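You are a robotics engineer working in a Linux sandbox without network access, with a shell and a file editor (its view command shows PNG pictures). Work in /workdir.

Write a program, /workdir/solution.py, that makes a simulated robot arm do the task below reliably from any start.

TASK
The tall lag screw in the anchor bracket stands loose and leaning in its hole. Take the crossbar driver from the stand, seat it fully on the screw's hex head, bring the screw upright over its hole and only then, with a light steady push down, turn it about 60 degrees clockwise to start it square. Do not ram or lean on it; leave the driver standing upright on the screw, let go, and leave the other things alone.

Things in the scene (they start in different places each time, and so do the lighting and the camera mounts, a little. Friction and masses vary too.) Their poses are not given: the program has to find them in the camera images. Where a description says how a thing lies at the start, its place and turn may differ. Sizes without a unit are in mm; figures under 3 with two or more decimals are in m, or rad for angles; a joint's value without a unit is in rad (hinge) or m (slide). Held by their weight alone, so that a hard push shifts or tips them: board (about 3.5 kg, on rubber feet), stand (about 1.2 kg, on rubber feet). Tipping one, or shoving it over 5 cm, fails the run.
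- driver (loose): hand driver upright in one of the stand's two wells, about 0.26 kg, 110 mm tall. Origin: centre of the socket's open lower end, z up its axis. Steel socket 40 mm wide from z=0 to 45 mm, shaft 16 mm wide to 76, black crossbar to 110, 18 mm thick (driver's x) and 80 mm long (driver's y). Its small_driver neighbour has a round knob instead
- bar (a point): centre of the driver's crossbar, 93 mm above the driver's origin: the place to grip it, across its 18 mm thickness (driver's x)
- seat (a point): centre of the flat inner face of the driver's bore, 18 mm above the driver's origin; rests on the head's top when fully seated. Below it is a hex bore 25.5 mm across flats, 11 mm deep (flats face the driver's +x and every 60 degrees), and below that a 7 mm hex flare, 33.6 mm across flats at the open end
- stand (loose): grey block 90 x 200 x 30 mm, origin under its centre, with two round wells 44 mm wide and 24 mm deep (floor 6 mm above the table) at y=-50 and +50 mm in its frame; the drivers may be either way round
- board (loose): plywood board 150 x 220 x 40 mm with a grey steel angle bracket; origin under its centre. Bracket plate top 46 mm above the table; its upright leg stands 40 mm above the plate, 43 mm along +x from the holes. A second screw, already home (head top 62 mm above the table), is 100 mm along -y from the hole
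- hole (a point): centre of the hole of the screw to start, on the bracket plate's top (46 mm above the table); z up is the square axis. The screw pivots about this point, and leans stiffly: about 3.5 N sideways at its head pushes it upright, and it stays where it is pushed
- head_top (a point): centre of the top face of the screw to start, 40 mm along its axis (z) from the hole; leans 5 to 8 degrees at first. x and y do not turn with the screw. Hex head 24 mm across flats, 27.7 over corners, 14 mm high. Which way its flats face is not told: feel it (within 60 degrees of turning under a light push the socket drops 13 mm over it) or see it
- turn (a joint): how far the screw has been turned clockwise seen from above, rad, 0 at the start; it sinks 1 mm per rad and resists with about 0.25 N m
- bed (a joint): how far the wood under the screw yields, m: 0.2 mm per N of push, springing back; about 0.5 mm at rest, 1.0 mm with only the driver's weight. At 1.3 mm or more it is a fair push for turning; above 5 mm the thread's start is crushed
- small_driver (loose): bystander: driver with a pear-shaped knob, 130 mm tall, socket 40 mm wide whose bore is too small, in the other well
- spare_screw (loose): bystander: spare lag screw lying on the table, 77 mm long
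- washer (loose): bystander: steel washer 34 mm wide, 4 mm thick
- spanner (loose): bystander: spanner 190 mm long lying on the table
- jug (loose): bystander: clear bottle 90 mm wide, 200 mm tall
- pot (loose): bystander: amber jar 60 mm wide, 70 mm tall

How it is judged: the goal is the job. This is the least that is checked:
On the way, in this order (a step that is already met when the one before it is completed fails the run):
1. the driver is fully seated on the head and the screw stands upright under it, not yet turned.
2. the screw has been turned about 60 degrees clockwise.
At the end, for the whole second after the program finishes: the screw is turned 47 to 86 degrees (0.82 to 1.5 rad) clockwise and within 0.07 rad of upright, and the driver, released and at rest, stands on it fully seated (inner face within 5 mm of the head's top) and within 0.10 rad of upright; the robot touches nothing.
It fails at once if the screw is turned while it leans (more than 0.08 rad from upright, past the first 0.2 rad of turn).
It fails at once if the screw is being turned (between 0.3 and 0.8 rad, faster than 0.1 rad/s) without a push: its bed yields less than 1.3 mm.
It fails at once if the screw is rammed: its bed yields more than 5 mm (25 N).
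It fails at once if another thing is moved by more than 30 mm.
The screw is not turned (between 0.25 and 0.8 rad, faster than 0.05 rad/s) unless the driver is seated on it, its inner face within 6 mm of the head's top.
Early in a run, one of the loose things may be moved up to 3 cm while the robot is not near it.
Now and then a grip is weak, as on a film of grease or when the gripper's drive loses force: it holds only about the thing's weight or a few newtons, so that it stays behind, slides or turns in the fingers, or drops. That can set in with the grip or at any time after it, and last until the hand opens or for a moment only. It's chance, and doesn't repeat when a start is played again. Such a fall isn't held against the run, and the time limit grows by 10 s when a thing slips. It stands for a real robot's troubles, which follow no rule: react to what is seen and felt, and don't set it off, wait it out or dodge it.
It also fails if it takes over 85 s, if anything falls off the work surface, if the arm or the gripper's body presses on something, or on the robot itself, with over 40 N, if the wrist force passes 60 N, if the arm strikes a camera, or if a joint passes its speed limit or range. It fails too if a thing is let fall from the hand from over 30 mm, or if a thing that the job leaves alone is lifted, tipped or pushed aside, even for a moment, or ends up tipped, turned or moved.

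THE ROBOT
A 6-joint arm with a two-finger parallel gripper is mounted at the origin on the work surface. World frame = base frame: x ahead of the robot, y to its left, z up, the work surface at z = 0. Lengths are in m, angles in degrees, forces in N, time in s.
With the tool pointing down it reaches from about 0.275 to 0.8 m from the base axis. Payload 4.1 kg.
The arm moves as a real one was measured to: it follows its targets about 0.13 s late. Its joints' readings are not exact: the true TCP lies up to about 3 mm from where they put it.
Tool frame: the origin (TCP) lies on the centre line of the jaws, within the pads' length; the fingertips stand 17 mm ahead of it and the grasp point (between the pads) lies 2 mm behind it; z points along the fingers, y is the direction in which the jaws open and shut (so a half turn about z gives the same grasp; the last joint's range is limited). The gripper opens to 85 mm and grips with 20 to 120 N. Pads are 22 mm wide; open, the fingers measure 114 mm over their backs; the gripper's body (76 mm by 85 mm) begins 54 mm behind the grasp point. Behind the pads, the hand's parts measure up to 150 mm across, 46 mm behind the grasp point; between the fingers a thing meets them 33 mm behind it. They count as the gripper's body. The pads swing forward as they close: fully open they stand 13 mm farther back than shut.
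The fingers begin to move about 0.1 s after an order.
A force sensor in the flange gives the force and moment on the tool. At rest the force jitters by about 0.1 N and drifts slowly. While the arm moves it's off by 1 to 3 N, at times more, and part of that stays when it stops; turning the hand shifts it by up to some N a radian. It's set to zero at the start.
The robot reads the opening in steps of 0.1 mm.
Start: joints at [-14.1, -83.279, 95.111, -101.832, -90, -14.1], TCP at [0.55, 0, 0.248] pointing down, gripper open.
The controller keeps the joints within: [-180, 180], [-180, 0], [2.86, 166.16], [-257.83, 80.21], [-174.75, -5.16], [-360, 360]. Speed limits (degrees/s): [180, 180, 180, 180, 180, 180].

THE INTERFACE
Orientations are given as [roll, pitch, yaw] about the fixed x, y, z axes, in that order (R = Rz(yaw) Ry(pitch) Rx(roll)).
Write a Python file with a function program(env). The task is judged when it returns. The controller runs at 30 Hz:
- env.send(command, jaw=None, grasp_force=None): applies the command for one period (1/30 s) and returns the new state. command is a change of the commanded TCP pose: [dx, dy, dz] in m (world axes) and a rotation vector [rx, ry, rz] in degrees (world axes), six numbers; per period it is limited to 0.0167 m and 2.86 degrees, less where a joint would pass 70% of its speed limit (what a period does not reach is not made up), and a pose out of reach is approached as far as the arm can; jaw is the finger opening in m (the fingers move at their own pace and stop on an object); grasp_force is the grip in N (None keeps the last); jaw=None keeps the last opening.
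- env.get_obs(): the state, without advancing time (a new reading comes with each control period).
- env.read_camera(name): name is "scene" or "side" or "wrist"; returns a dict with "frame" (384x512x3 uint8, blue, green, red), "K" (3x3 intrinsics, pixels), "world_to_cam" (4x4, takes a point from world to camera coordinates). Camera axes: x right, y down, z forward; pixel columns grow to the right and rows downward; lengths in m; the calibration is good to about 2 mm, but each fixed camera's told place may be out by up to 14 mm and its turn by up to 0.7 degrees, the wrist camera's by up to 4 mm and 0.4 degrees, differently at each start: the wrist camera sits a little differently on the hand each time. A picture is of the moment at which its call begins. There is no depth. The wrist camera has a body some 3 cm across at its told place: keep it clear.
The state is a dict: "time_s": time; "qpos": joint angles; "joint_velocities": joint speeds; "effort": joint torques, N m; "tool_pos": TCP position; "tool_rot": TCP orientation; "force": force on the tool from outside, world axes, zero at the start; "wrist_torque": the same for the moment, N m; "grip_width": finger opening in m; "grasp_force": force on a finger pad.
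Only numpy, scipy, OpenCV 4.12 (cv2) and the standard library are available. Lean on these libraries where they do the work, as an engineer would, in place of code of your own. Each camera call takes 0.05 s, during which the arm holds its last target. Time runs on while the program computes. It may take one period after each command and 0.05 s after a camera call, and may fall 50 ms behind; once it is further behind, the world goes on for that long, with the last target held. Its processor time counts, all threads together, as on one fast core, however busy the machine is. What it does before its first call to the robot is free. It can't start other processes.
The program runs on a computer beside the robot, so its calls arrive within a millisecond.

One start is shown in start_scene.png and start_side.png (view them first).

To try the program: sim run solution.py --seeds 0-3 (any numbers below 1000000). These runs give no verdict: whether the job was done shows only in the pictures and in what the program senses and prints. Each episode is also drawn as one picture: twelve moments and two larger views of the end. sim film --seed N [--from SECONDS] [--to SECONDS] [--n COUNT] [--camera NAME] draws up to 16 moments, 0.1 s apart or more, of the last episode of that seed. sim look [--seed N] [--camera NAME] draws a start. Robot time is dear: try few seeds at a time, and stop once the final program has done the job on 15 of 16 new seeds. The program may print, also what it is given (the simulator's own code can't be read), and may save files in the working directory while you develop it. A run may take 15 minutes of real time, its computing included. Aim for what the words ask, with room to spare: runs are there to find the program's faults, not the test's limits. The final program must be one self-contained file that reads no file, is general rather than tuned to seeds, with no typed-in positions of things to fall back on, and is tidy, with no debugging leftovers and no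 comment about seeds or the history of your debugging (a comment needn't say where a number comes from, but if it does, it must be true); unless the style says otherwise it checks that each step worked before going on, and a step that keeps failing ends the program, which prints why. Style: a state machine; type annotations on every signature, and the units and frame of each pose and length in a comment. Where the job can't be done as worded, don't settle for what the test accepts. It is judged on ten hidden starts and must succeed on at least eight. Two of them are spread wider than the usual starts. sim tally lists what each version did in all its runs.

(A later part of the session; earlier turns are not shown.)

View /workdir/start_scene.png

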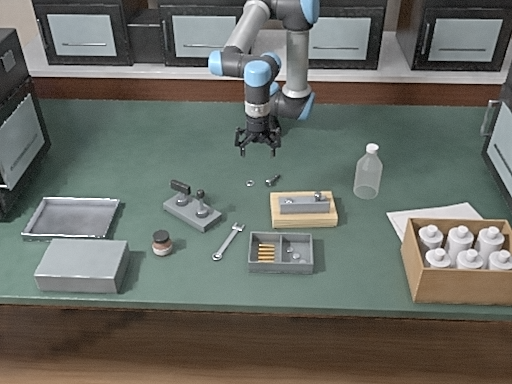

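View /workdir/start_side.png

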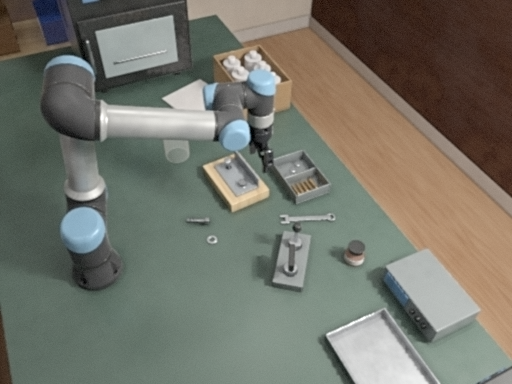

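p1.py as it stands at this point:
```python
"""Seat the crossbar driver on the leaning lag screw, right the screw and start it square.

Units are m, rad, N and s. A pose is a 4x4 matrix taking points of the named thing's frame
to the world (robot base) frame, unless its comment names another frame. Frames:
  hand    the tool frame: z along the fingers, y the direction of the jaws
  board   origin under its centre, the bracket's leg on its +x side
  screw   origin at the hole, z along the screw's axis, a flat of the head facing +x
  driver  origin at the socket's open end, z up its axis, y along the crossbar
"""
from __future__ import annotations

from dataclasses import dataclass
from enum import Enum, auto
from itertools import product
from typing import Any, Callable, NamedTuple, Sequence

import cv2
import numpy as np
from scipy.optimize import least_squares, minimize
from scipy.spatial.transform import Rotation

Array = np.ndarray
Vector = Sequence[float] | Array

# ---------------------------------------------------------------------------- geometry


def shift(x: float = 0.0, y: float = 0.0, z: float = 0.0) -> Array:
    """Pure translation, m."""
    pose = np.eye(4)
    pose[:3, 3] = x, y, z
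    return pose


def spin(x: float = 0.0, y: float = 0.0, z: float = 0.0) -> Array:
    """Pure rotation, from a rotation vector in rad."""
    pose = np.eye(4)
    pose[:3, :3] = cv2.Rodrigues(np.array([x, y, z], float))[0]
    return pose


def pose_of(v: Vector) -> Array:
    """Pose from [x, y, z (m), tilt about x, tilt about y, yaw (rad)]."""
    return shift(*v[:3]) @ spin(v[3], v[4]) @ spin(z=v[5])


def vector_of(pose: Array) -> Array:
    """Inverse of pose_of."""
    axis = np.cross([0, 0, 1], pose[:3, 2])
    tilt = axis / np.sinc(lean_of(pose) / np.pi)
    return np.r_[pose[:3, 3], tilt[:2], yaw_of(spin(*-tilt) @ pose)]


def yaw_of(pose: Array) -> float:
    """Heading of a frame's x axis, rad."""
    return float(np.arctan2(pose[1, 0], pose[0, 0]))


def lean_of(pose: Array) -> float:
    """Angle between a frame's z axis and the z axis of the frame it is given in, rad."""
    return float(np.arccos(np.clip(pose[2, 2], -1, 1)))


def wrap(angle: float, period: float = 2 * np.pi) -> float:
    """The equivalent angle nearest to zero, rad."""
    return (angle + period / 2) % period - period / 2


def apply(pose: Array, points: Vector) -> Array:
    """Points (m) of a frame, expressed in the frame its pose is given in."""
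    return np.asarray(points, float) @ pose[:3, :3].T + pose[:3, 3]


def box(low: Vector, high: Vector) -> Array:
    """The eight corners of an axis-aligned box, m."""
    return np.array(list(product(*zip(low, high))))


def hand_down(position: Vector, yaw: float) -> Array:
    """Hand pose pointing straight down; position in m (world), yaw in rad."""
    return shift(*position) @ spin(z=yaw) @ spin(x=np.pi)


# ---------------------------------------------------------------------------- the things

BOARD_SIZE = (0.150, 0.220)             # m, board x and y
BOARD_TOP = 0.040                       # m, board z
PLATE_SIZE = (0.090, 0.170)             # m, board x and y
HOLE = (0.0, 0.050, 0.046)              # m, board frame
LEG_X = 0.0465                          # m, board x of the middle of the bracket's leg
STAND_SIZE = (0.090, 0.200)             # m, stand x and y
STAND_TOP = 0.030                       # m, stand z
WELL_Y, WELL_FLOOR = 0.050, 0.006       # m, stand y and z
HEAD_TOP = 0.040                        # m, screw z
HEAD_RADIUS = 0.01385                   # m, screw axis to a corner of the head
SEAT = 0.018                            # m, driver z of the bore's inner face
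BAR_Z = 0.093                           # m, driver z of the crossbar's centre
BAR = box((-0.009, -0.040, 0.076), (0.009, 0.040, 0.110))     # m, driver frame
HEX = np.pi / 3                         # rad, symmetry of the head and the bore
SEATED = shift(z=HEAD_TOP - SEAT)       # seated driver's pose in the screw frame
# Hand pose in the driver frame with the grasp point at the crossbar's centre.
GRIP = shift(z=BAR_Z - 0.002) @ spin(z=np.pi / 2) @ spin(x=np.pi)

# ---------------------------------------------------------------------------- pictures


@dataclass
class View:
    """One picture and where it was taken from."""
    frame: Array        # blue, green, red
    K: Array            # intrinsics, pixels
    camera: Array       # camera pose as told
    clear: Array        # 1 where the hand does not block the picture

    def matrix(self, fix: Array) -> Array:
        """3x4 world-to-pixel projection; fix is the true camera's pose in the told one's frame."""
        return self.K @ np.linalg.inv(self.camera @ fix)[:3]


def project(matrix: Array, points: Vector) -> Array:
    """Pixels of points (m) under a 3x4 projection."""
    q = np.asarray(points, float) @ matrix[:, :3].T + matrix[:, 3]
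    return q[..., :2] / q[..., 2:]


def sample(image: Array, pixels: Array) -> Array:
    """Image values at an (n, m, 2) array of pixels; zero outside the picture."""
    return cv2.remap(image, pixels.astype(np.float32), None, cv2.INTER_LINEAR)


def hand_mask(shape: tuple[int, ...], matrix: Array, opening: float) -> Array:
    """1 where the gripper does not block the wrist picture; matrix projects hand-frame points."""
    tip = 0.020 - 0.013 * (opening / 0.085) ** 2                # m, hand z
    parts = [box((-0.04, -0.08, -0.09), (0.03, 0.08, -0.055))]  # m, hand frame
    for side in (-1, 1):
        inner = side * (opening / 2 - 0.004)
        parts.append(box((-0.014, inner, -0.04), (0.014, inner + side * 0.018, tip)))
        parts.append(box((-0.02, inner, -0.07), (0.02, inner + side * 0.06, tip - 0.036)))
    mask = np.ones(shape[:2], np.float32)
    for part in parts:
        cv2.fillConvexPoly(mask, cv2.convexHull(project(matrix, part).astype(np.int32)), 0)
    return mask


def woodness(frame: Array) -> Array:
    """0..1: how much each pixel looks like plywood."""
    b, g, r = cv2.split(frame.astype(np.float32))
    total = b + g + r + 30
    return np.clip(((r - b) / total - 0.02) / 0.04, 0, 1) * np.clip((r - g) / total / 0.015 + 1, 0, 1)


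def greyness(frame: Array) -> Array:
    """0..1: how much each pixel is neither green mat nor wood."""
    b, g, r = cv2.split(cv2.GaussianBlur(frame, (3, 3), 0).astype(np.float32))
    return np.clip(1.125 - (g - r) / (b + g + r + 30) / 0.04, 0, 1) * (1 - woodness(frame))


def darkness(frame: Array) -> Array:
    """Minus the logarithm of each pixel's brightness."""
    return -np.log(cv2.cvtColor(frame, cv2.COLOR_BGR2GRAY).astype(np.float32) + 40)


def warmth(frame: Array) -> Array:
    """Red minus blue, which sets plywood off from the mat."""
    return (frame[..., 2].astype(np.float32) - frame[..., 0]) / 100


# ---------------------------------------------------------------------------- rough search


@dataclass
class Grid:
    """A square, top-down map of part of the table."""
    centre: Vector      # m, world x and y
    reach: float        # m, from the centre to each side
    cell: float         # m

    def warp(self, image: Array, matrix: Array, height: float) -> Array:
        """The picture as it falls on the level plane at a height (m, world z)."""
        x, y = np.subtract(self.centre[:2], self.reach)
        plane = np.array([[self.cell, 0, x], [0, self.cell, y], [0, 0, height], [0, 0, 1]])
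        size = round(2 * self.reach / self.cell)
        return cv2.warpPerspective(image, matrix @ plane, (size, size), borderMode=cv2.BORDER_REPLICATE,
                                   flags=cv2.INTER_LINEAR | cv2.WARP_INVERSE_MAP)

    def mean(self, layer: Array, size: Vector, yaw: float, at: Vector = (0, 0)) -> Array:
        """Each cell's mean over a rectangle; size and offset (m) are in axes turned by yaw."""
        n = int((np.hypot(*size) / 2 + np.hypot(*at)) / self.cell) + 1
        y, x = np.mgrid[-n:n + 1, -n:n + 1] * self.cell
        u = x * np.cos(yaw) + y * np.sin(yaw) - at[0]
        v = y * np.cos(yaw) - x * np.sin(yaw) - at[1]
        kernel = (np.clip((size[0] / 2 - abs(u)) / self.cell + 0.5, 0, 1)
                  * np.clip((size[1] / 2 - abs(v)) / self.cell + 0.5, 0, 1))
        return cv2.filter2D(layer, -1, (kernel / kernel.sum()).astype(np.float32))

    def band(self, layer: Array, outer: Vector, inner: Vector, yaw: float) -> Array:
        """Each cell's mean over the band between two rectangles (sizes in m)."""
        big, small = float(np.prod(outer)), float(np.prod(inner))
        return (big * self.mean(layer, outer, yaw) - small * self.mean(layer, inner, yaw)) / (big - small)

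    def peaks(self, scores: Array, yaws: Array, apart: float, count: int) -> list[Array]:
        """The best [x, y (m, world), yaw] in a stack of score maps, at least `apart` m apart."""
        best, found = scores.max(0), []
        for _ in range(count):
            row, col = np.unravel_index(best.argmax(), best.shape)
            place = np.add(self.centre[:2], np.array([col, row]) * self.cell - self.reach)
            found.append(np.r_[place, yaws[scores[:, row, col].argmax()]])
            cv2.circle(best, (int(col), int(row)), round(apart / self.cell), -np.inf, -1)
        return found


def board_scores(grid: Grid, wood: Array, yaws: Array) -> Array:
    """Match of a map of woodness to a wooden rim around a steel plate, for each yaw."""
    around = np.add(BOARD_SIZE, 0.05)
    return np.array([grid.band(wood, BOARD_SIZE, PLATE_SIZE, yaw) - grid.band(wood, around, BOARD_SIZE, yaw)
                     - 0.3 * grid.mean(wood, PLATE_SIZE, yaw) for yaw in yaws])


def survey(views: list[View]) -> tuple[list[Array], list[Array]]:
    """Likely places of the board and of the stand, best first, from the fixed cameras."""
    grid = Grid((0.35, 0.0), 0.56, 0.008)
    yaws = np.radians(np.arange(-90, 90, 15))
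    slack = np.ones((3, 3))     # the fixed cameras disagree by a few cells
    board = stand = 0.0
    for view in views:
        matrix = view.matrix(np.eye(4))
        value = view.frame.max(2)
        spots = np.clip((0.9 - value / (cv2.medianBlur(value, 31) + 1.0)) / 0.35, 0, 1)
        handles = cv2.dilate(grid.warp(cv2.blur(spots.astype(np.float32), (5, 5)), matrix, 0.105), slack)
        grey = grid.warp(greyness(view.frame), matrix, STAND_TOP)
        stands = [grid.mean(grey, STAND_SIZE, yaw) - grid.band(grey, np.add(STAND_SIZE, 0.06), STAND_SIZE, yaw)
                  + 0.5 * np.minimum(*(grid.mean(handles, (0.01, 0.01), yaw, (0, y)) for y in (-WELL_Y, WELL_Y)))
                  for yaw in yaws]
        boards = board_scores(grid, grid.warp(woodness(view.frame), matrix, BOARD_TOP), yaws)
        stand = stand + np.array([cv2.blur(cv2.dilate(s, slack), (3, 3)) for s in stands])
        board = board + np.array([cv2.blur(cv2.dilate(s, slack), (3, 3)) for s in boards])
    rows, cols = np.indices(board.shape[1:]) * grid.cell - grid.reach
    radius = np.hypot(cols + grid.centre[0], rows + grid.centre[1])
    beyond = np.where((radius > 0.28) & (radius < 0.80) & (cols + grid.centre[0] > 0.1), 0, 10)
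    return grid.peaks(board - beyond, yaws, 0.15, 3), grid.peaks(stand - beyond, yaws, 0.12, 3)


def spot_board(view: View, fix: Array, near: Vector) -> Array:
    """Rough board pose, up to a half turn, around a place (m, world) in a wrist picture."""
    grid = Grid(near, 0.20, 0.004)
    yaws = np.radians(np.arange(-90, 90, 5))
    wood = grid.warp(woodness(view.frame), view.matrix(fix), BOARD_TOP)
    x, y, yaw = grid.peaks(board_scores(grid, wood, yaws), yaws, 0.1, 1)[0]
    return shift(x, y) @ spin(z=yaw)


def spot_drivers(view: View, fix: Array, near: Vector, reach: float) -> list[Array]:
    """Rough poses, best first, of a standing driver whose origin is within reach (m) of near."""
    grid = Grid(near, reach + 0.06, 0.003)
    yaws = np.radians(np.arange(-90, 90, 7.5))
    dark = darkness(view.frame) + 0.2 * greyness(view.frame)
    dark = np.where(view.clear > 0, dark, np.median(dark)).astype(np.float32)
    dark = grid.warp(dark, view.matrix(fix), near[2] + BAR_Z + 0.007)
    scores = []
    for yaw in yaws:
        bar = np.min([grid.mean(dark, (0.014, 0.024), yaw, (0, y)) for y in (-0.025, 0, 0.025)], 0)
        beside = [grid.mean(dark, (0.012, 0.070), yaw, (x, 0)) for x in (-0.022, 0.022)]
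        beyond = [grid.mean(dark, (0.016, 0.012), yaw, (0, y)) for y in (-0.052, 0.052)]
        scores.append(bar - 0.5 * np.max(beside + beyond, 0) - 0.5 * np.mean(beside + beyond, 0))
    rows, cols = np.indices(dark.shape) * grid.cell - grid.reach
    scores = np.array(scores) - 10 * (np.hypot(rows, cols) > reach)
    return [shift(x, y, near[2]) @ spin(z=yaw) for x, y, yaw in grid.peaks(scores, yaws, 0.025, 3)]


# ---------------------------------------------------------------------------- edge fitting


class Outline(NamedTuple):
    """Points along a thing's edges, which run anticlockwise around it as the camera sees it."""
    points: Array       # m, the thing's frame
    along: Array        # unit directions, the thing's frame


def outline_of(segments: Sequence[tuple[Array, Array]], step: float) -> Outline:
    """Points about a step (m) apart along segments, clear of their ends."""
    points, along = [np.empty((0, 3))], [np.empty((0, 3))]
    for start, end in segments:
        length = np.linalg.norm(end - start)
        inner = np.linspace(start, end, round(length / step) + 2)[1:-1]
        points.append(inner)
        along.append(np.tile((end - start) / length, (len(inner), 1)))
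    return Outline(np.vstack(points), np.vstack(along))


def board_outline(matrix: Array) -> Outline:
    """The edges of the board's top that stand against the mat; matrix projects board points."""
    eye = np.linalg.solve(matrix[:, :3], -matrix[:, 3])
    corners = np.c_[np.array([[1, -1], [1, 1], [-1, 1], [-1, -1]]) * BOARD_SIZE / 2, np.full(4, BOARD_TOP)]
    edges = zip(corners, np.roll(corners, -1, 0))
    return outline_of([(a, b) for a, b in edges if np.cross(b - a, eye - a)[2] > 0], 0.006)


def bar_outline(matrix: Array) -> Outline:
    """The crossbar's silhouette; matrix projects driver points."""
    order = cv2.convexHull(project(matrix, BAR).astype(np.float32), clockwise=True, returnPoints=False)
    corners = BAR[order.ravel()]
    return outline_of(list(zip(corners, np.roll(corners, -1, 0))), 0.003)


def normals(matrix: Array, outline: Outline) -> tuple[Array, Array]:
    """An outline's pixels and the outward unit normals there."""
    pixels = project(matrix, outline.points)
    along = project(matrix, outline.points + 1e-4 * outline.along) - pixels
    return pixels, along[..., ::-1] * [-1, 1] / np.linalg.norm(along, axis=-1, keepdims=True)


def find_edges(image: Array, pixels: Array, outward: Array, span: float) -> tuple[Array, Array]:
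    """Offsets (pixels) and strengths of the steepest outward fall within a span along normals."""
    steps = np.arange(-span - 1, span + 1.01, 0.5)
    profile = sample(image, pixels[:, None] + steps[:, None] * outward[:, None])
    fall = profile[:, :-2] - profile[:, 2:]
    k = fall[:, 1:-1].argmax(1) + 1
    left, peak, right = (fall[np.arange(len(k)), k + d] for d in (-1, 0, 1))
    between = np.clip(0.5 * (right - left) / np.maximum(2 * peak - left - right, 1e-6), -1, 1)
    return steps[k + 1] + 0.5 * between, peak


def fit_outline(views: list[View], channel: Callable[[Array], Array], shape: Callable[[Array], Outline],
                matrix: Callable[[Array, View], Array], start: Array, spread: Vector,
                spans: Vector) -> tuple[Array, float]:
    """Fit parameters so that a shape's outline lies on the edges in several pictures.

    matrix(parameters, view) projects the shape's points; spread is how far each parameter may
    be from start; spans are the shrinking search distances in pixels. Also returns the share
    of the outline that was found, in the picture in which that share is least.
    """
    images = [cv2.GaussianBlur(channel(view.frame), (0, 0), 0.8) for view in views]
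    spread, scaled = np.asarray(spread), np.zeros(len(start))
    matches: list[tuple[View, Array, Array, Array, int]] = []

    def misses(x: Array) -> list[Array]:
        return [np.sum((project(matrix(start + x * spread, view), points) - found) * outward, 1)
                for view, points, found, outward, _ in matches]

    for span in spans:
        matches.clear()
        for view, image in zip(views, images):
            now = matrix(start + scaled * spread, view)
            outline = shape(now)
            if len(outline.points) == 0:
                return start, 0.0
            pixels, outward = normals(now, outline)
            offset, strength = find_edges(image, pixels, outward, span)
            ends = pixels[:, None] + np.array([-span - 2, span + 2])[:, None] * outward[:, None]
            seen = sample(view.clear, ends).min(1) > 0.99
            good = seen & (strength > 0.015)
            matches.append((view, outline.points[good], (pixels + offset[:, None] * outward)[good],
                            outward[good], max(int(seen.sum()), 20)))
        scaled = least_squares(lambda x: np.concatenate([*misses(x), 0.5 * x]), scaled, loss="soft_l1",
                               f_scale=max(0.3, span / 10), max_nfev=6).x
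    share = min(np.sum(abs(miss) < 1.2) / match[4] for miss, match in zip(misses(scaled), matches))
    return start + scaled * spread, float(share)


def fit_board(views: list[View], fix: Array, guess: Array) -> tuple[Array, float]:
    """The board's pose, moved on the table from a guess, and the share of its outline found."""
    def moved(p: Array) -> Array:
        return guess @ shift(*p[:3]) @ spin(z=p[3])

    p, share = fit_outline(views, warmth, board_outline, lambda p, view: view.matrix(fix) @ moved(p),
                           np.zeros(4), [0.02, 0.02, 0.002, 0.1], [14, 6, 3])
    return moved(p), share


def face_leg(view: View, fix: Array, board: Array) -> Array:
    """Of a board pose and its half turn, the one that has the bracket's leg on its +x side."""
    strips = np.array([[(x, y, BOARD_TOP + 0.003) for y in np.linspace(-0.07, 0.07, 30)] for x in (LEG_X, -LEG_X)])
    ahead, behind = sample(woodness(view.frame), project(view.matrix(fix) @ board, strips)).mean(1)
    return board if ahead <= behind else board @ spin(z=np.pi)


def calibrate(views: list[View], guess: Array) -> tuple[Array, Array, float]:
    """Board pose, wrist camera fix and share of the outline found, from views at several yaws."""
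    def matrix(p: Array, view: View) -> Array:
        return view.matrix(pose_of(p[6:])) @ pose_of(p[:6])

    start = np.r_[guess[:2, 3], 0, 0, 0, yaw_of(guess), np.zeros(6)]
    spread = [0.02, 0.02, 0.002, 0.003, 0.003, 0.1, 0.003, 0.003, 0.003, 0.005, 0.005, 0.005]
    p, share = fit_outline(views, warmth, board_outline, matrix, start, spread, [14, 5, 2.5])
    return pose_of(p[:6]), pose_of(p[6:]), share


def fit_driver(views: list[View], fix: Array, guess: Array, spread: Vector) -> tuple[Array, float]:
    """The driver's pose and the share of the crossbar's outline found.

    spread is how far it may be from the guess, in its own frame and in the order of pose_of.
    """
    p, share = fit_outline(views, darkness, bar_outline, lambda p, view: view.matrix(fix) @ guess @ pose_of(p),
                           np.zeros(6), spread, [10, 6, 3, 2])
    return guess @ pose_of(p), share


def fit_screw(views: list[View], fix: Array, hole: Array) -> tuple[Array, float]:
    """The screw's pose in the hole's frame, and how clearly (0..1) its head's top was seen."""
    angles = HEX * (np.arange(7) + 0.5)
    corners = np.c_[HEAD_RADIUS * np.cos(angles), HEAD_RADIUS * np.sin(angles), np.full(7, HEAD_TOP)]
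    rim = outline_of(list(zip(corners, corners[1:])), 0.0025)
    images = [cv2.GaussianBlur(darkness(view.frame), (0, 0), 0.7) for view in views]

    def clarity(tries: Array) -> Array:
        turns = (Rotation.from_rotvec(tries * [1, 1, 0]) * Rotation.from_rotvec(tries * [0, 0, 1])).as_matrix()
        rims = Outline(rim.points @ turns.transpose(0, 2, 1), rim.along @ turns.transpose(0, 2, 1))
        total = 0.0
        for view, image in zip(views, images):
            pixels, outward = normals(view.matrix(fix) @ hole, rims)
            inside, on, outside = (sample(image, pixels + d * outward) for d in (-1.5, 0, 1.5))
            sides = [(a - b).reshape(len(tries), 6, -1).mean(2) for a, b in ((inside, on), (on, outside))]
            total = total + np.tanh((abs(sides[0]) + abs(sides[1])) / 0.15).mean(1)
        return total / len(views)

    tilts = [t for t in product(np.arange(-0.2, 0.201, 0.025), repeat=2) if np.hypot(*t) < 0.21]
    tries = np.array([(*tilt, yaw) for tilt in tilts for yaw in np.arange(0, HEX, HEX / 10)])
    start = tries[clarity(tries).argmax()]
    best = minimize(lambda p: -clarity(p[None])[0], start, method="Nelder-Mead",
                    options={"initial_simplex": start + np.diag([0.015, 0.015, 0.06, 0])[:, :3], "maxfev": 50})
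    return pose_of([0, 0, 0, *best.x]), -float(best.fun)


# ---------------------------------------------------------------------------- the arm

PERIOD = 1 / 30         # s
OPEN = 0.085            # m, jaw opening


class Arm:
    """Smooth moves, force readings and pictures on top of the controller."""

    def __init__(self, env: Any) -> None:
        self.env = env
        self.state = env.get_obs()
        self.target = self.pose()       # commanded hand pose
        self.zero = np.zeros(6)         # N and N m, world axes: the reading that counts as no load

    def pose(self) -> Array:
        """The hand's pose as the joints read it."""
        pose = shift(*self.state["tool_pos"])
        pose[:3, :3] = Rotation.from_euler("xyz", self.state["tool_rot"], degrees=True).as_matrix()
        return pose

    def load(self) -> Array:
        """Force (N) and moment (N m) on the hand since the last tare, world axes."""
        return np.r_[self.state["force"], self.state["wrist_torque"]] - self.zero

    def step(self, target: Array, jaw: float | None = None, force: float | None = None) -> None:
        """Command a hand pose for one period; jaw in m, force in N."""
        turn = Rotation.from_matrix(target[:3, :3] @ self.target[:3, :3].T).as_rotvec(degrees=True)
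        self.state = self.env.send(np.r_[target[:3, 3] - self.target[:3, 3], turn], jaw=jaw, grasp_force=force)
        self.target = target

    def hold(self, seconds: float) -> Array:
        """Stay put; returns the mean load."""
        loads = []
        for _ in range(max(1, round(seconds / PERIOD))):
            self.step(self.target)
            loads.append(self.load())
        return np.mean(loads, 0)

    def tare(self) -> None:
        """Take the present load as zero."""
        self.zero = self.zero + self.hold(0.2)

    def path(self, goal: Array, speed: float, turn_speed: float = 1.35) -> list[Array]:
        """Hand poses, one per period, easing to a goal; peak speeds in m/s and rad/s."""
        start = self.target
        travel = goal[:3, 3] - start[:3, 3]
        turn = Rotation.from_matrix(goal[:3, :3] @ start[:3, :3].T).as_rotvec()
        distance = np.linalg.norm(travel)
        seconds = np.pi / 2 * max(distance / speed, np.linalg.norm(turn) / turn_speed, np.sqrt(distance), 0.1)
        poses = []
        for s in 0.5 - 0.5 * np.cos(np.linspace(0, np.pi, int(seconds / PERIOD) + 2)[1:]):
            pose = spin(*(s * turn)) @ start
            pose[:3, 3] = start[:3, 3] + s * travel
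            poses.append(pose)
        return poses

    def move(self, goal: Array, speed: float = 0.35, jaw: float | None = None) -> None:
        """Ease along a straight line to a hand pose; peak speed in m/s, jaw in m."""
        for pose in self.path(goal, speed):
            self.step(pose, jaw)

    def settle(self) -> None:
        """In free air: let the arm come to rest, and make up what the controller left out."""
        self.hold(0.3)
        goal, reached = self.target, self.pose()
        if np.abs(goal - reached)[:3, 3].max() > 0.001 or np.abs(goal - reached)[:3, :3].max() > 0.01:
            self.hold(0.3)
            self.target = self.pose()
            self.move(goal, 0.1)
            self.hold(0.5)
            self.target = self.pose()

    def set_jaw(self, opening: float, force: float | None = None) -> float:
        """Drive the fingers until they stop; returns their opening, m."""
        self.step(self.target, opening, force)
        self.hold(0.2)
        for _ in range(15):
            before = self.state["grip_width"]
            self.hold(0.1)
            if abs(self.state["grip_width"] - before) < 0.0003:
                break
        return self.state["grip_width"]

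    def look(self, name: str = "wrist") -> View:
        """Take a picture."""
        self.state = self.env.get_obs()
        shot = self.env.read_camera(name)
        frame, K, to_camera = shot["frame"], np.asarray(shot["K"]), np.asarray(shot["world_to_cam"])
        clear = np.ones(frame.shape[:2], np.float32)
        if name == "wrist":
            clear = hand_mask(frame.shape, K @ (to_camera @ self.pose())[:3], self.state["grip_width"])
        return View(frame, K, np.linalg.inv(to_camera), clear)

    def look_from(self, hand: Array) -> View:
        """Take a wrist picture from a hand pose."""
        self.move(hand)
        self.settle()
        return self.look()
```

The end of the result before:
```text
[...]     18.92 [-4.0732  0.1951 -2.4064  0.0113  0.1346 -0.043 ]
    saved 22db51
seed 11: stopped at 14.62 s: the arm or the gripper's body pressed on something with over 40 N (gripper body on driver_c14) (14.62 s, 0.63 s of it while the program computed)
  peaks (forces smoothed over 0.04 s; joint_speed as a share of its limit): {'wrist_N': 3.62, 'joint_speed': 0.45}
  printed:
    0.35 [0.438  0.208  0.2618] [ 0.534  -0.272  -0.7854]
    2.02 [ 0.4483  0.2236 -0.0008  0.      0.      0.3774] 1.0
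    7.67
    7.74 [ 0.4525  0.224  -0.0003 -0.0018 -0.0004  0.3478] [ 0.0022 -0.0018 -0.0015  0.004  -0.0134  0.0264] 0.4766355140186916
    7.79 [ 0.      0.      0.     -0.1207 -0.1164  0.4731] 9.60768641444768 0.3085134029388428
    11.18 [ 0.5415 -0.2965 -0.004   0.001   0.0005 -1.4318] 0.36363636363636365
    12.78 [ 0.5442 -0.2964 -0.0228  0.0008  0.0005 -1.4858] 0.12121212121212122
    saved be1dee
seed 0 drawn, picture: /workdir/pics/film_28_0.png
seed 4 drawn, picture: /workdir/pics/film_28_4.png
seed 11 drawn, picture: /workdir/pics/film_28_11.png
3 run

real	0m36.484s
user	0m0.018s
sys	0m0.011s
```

```bash
cd /workdir; cat > dev/off.py <<'E'
import sys,pickle,glob,os,importlib
sys.path.insert(0,'.')
m=importlib.import_module(os.environ.get('M','p1')); globals().update({k:v for k,v in vars(m).items() if not k.startswith('__')})
np.set_printoptions(precision=4,suppress=True,linewidth=160)
class E:
    def __init__(s,c,o): s.c=c;s.o=o
    def get_obs(s): return s.o
    def read_camera(s,n): return s.c
def load(f):
    shots,log,ex=pickle.load(open(f,'rb'))
    return [Arm(E(c,o)).look(n) for n,c,o in shots],shots,log,ex
def draw(v,M=None,ol=None,z=1):
    f=v.frame.copy(); c,_=cv2.findContours((v.clear<.5).astype(np.uint8),cv2.RETR_LIST,cv2.CHAIN_APPROX_NONE); cv2.drawContours(f,c,-1,(255,255,0))
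    if M is not None:
        p,n=normals(M,ol)
        for a,b in zip(p,n): cv2.line(f,tuple(np.round(a).astype(int).tolist()),tuple(np.round(a+3*b).astype(int).tolist()),(0,0,255))
    return f
def crop(v,M,pts,r=40,s=256):
    p=project(M,pts); c=p.mean(0); k=s/(2*r)
    A=np.array([[k,0,s/2-k*c[0]],[0,k,s/2-k*c[1]]]); f=cv2.warpAffine(v.frame,A,(s,s),flags=cv2.INTER_CUBIC)
    for q in p@A[:,:2].T+A[:,2]: cv2.circle(f,tuple(np.round(q).astype(int).tolist()),1,(0,0,255),-1)
    return f
def tile(ims,n,fn='a.png'):
    ims=ims+[ims[0]*0]*(-len(ims)%n); cv2.imwrite(fn,np.vstack([np.hstack(ims[i:i+n]) for i in range(0,len(ims),n)]))
I=np.eye(4)
E
cat > dev/o1.py <<'E'
from off import *
V,*_=load('data/t1_524700.pkl')
b=pose_of([.4094,.2522,0,0,0,.7529]); d=pose_of([.6285,-.2704,0,0,0,-.1252])
ims=[draw(v,v.matrix(I)@b,board_outline(v.matrix(I)@b)) for v in V[2:6]]+[draw(v,v.matrix(I)@d,bar_outline(v.matrix(I)@d)) for v in V[6:9]]+[draw(v) for v in V[10:]]
tile(ims,3)
E
python3 dev/o1.py
```

View /workdir/a.png

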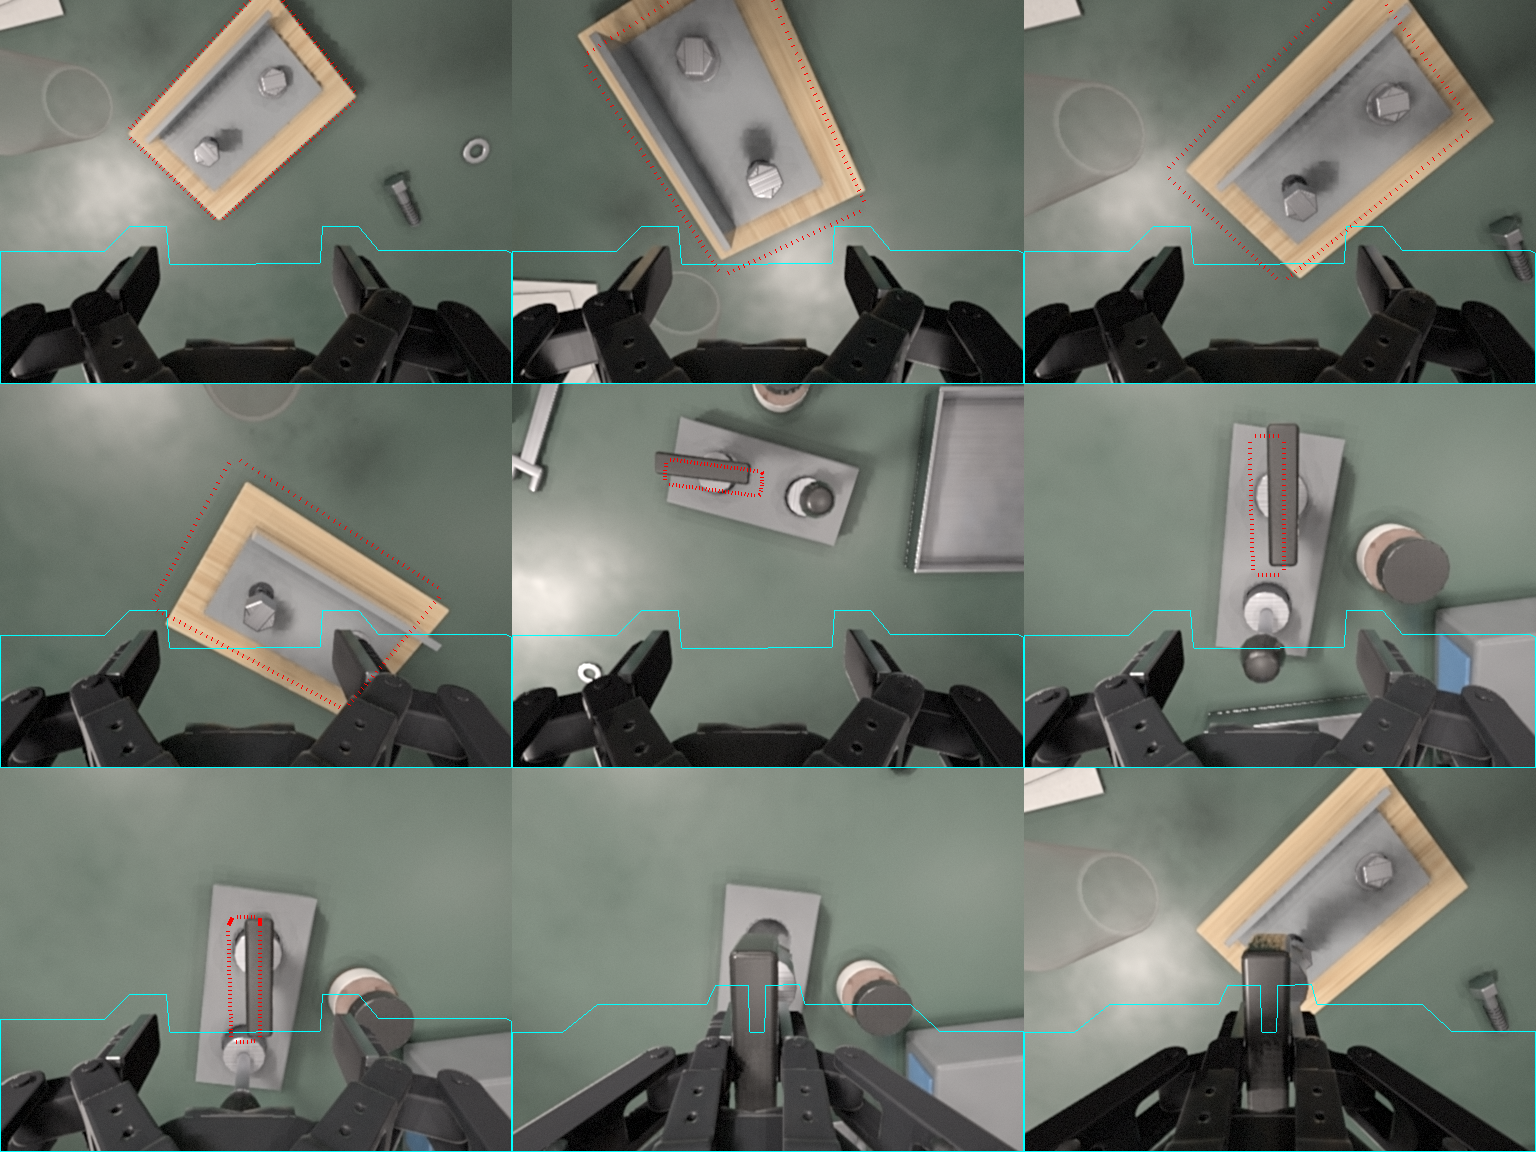

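```bash
cd /workdir; python3 - <<'E'
s=open('p1.py').read()
a=s.index('def board_outline'); b=s.index('def normals')
s=s[:a]+'''def top_outline(matrix: Array, size: Vector, height: float, step: float) -> Outline:
    """The edges of a block's top whose side faces are hidden; matrix projects the block's points."""
    eye = np.linalg.solve(matrix[:, :3], -matrix[:, 3])
    corners = np.c_[np.array([[1, -1], [1, 1], [-1, 1], [-1, -1]]) * size / 2, np.full(4, height)]
    edges = zip(corners, np.roll(corners, -1, 0))
    return outline_of([(a, b) for a, b in edges if np.cross(b - a, eye - a)[2] > 0], step)


def board_outline(matrix: Array) -> Outline:
    """The board's top edges; matrix projects board points."""
    return top_outline(matrix, BOARD_SIZE, BOARD_TOP, 0.006)


def bar_outline(matrix: Array) -> Outline:
    """The crossbar's top edges; matrix projects driver points."""
    return top_outline(matrix, BAR_SIZE, BAR_TOP, 0.0025)


'''+s[b:]
s=s.replace("BAR = box((-0.009, -0.040, 0.076), (0.009, 0.040, 0.110))     # m, driver frame","BAR_SIZE = (0.018, 0.080)               # m, driver x and y\nBAR_TOP = 0.110                         # m, driver z")
s=s.replace("box((-0.04, -0.08, -0.09), (0.03, 0.08, -0.055))","box((-0.04, -0.08, -0.09), (0.03, 0.08, -0.078))")
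s=s.replace("tip = 0.020 - 0.013","tip = 0.017 - 0.013").replace("opening / 2 - 0.004","opening / 2 - 0.003")
open('p1.py','w').write(s)
E
cat > dev/o1.py <<'E'
from off import *
ims=[];ims2=[]
for f in sorted(glob.glob('data/t1_*')):
    V,*_=load(f); B,S=survey(V[:2]); print(f)
    for v in V[2:6]:
        b,sh=fit_board([v],I,spot_board(v,I,B[0])); b=face_leg(v,I,b); print(vector_of(b),sh)
    b,fix,sh=calibrate(V[3:6],b); print(vector_of(b),vector_of(fix),sh)
    hole=b@shift(*HOLE); sc,cl=fit_screw(V[3:6],fix,hole); print(vector_of(sc),np.degrees(lean_of(sc)),cl)
    an=HEX*(np.arange(6)+.5); pts=np.r_[apply(sc,np.c_[HEAD_RADIUS*np.cos(an),HEAD_RADIUS*np.sin(an),[.04]*6]),.011*np.c_[np.cos(an),np.sin(an),an*0]]
    ims+=[crop(v,v.matrix(fix)@hole,pts,35,384) for v in V[3:6]]
    for d in spot_drivers(V[6],fix,[*S[0][:2],WELL_FLOOR],.11)[::-1]:
        d,sh=fit_driver([V[6]],fix,d,[.01,.01,.002,.002,.002,.1]);print(vector_of(d),sh)
    d,sh=fit_driver(V[7:9],fix,d,[.01,.01,.002,.002,.002,.1]);print('  ',vector_of(d),sh)
    ims2+=[draw(v,v.matrix(fix)@d,bar_outline(v.matrix(fix)@d)) for v in V[6:9]]
tile(ims,3);tile(ims2,3,'b.png')
E
python3 dev/o1.py
```

View /workdir/a.png

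View /workdir/b.png

```text
data/t1_22db51.pkl
[ 0.4908  0.1481 -0.0025  0.      0.      0.4632] 1.0
[ 0.51    0.1384 -0.0029  0.      0.      0.4641] 1.0
[ 0.5096  0.1394 -0.0029  0.      0.      0.4636] 0.9915254237288136
[ 0.5087  0.1393 -0.0024  0.      0.      0.4636] 1.0
[ 0.5092  0.1386 -0.0008 -0.0029  0.0003  0.4637] [ 0.0002  0.0021 -0.0016  0.0043  0.0016  0.0004] 0.9915254237288136
[ 0.      0.      0.      0.0192 -0.1093  0.6044] 6.357053517881028 0.7074618339538574
[ 0.6172 -0.2736  0.006  -0.      0.     -0.5617] 0.2608695652173913
[ 0.5919 -0.2736 -0.0037  0.      0.     -1.1172] 0.391304347826087
[ 0.5852 -0.1819  0.0059  0.     -0.     -0.0734] 0.9743589743589743
   [ 0.5859 -0.1815  0.002  -0.0006 -0.     -0.0727] 0.9014084507042254
data/t1_524700.pkl
[0.4094 0.2522 0.0014 0.     0.     0.7529] 1.0
[0.4146 0.2369 0.0013 0.     0.     0.7544] 1.0
[0.4125 0.2347 0.0007 0.     0.     0.7541] 1.0
[0.4141 0.2321 0.0012 0.     0.     0.7537] 1.0
[ 0.4151  0.2346  0.0003 -0.0017 -0.0021  0.754 ] [-0.0012 -0.0012  0.0003  0.0052  0.0045  0.001 ] 1.0
[ 0.      0.      0.     -0.0005 -0.1182  0.9442] 6.770599796726092 0.8466859459877014
[ 0.656  -0.3334  0.006   0.     -0.     -0.2562] 0.7391304347826086
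[ 0.662  -0.3027  0.0046 -0.      0.     -0.4256] 0.32608695652173914
[ 0.6379 -0.2635  0.0059  0.     -0.     -0.117 ] 0.9743589743589743
   [ 0.6383 -0.2635  0.0036 -0.0006  0.0001 -0.1192] 0.9014084507042254
data/t1_be1dee.pkl
[ 0.4483  0.2236 -0.0008  0.      0.      0.3774] 1.0
[ 0.4411  0.2542 -0.0013  0.      0.      0.3775] 0.9913793103448276
[ 0.4401  0.2497 -0.0011  0.      0.      0.3762] 1.0
[ 0.4439  0.2474 -0.001   0.      0.      0.3766] 1.0
[ 0.4434  0.2511 -0.0004 -0.001  -0.0001  0.3765] [-0.0002 -0.0023 -0.0018  0.0028 -0.0044 -0.0007] 0.9913793103448276
[ 0.      0.      0.      0.0088 -0.0995  0.0684] 5.725072292124 0.847914457321167
[ 0.5932 -0.2331 -0.057  -0.0001 -0.      0.5483] 0.391304347826087
[ 0.5455 -0.2982 -0.008   0.0001 -0.0001 -1.4521] 0.32608695652173914
[ 0.5789 -0.2802  0.0027 -0.     -0.     -0.7359] 0.7608695652173914
   [ 0.5823 -0.279   0.0039 -0.0001  0.0001 -0.7558] 0.21739130434782608
```

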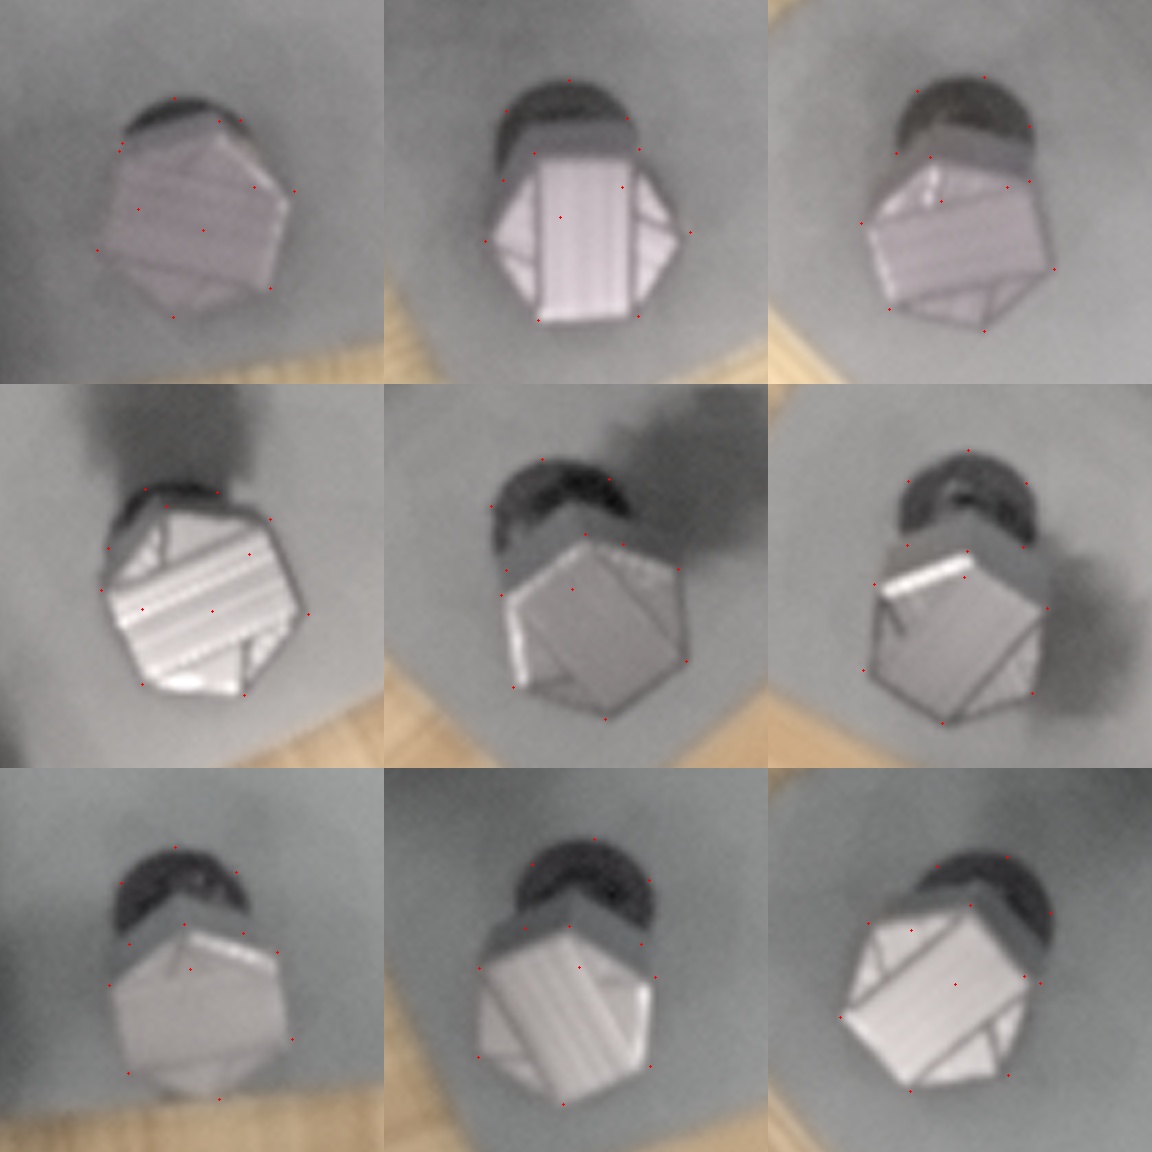

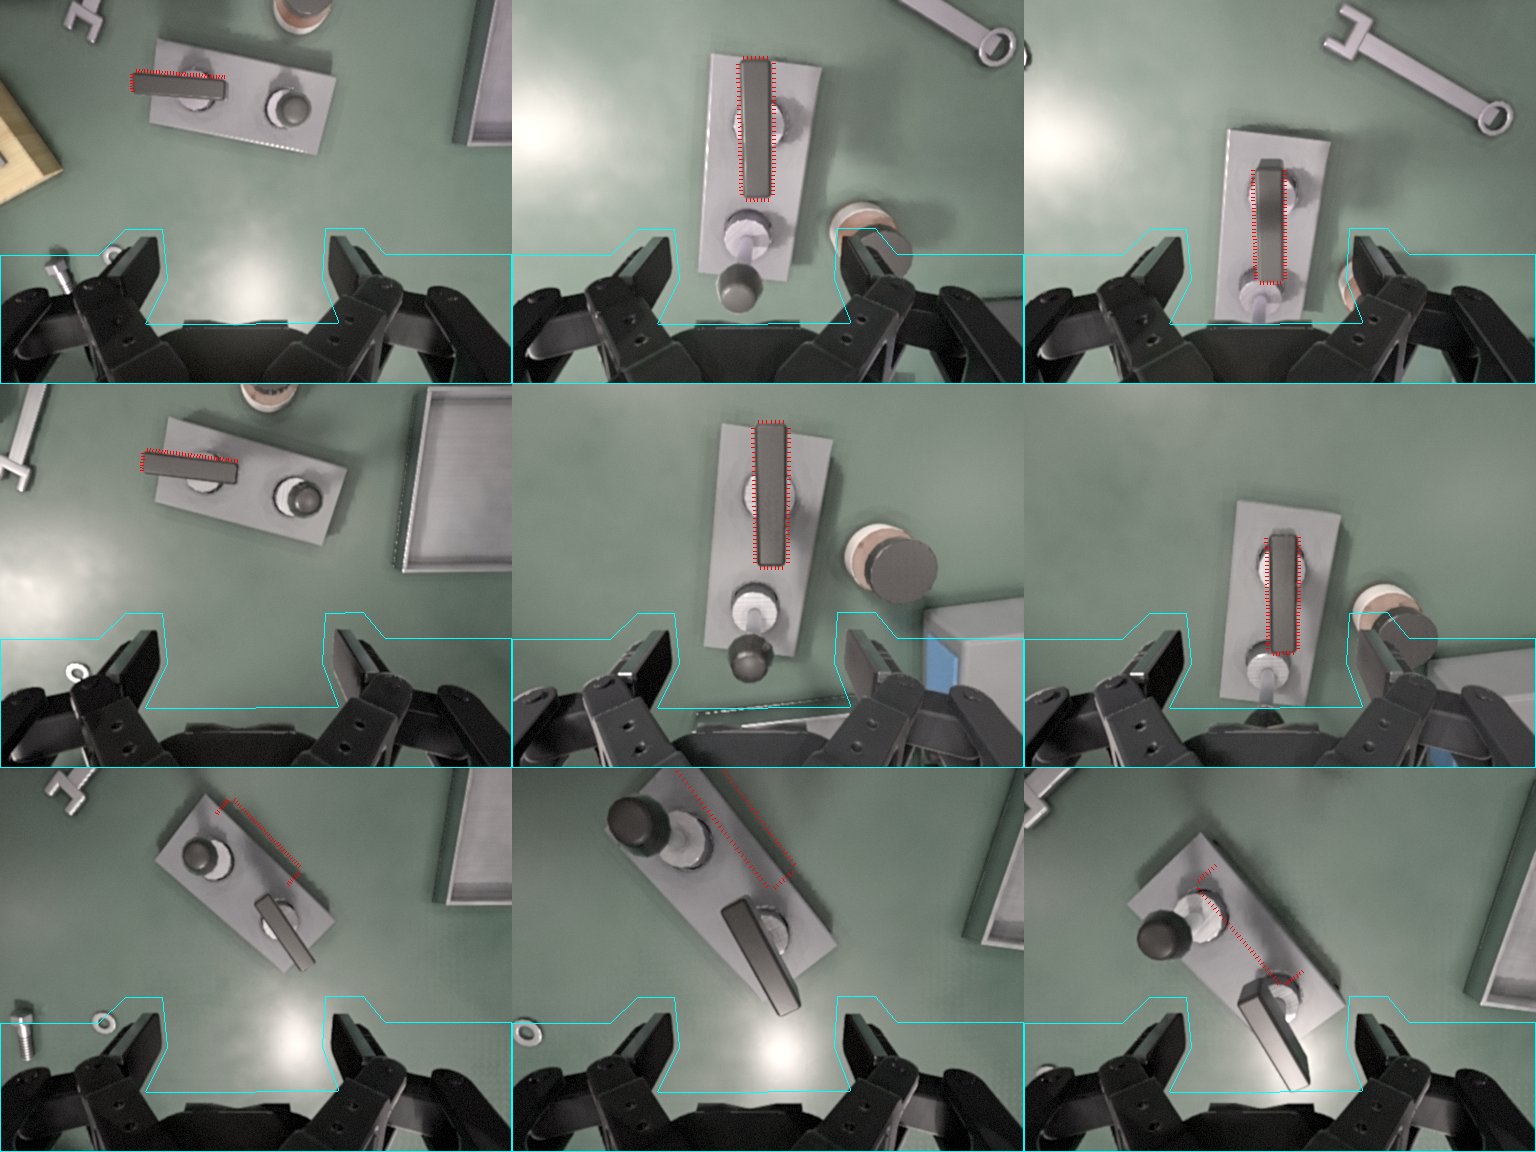

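```bash
cd /workdir; python3 - <<'E'
s=open('p1.py').read()
a=s.index('def spot_drivers'); b=s.index('# ---------------------------------------------------------------------------- edge fitting')
s=s[:a]+'''def spot_drivers(views: list[View], fix: Array, near: Vector, reach: float) -> list[Array]:
    """Rough poses, best first, of a standing driver whose origin is within reach (m) of near.

    The crossbar is told by its four edges, since glare can make its top as bright as the stand.
    """
    grid = Grid(near, reach + 0.045, 0.0015)
    yaws = np.radians(np.arange(-90, 90, 6))
    (thick, long), total = BAR_SIZE, 0.0
    for view in views:
        dark, grey, clear = (grid.warp(image, view.matrix(fix), near[2] + BAR_TOP) for image in
                             (cv2.GaussianBlur(darkness(view.frame), (0, 0), 1), greyness(view.frame), view.clear))
        gy, gx = np.gradient(dark) * clear
        scores = []
        for yaw in yaws:
            across = np.tanh(abs(gx * np.cos(yaw) + gy * np.sin(yaw)) / 0.05)
            along = np.tanh(abs(gy * np.cos(yaw) - gx * np.sin(yaw)) / 0.05)
            sides = [grid.mean(across - 0.5 * along, (0.003, long), yaw, (s * thick / 2, 0)) for s in (-1, 1)]
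            ends = [grid.mean(along - 0.5 * across, (thick, 0.003), yaw, (0, s * long / 2)) for s in (-1, 1)]
            scores.append(2 * np.minimum(*sides) + 0.5 * sum(ends) + grid.mean(grey - across, (0.008, 0.07), yaw) / 2)
        total = total + np.array(scores)
    rows, cols = np.indices(total.shape[1:]) * grid.cell - grid.reach
    peaks = grid.peaks(total - 10 * (np.hypot(rows, cols) > reach), yaws, 0.025, 3)
    return [shift(x, y, near[2]) @ spin(z=yaw) for x, y, yaw in peaks]


'''+s[b:]
open('p1.py','w').write(s)
E
cat > dev/o2.py <<'E'
from off import *
import time
op=Grid.peaks
def pk(s,sc,y,ap,c):
    r=op(s,sc,y,ap,c)
    if s.cell<.002: print('   scores',[round(float(sc[:,round((p[1]-s.centre[1]+s.reach)/s.cell),round((p[0]-s.centre[0]+s.reach)/s.cell)].max()),2) for p in r])
    return r
Grid.peaks=pk
for f in sorted(glob.glob('data/t1_*')):
    V,*_=load(f); B,S=survey(V[:2]); print(f)
    b,sh=fit_board([V[3]],I,spot_board(V[3],I,B[0])); b=face_leg(V[3],I,b)
    b,fix,sh=calibrate(V[3:6],b)
    for v in V[6:9]:
        t=time.process_time()
        d=spot_drivers([v],fix,[*S[0][:2],WELL_FLOOR],.11)[0];t=time.process_time()-t
        d1,sh=fit_driver([v],fix,d,[.01,.01,.002,.002,.002,.1]);print(vector_of(d),vector_of(d1),sh,t)
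    d,sh=fit_driver(V[7:9],fix,d,[.01,.01,.002,.002,.002,.1]);print('  ',vector_of(d),sh)
E
python3 dev/o2.py
```

```text
data/t1_22db51.pkl
   scores [2.5, 1.57, 1.42]
[ 0.5855 -0.182   0.006   0.      0.     -0.1047] [ 0.5852 -0.1818  0.006  -0.      0.     -0.0738] 0.9743589743589743 0.2792418000000001
   scores [2.4, 1.72, 1.59]
[ 0.5855 -0.1805  0.006   0.      0.     -0.1047] [ 0.5856 -0.1815  0.0013 -0.0003 -0.0001 -0.0739] 0.9871794871794872 0.26444722099999995
   scores [2.23, 1.96, 1.58]
[ 0.587  -0.179   0.006   0.      0.     -0.1047] [ 0.5858 -0.1849 -0.0026  0.      0.     -0.0717] 0.9154929577464789 0.2721935579999999
   [ 0.5859 -0.1816  0.002  -0.0006 -0.     -0.0726] 0.9014084507042254
data/t1_524700.pkl
   scores [2.43, 1.43, 1.43]
[ 0.638  -0.263   0.006   0.      0.     -0.1047] [ 0.6378 -0.2635  0.006   0.      0.     -0.1166] 0.9743589743589743 0.26962119299999987
   scores [2.29, 1.55, 1.48]
[ 0.638  -0.263   0.006   0.      0.     -0.1047] [ 0.6381 -0.2635  0.003  -0.      0.0001 -0.1194] 1.0 0.2693438530000001
   scores [2.05, 1.68, 1.43]
[ 0.638  -0.2615  0.006   0.      0.     -0.1047] [ 0.6378 -0.2697 -0.0014  0.      0.     -0.1208] 0.8732394366197183 0.2726935039999998
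   [ 0.6382 -0.2637  0.0037 -0.0005  0.0002 -0.119 ] 0.9014084507042254
data/t1_be1dee.pkl
   scores [2.25, 1.71, 1.51]
[ 0.505  -0.304   0.006   0.      0.     -0.9425] [ 0.5055 -0.3034  0.006   0.      0.     -0.9643] 0.9230769230769231 0.28456226900000026
   scores [2.45, 1.81, 1.7]
[ 0.505  -0.304   0.006   0.      0.     -0.9425] [ 0.5053 -0.3035  0.006   0.      0.     -0.9587] 0.9743589743589743 0.2766318090000004
   scores [2.13, 1.55, 1.53]
[ 0.5065 -0.3025  0.006   0.      0.     -0.9425] [ 0.5061 -0.3032  0.006   0.      0.     -0.9584] 0.9696969696969697 0.28106072699999984
   [ 0.5046 -0.3037  0.0046  0.     -0.     -0.9591] 0.96875
```

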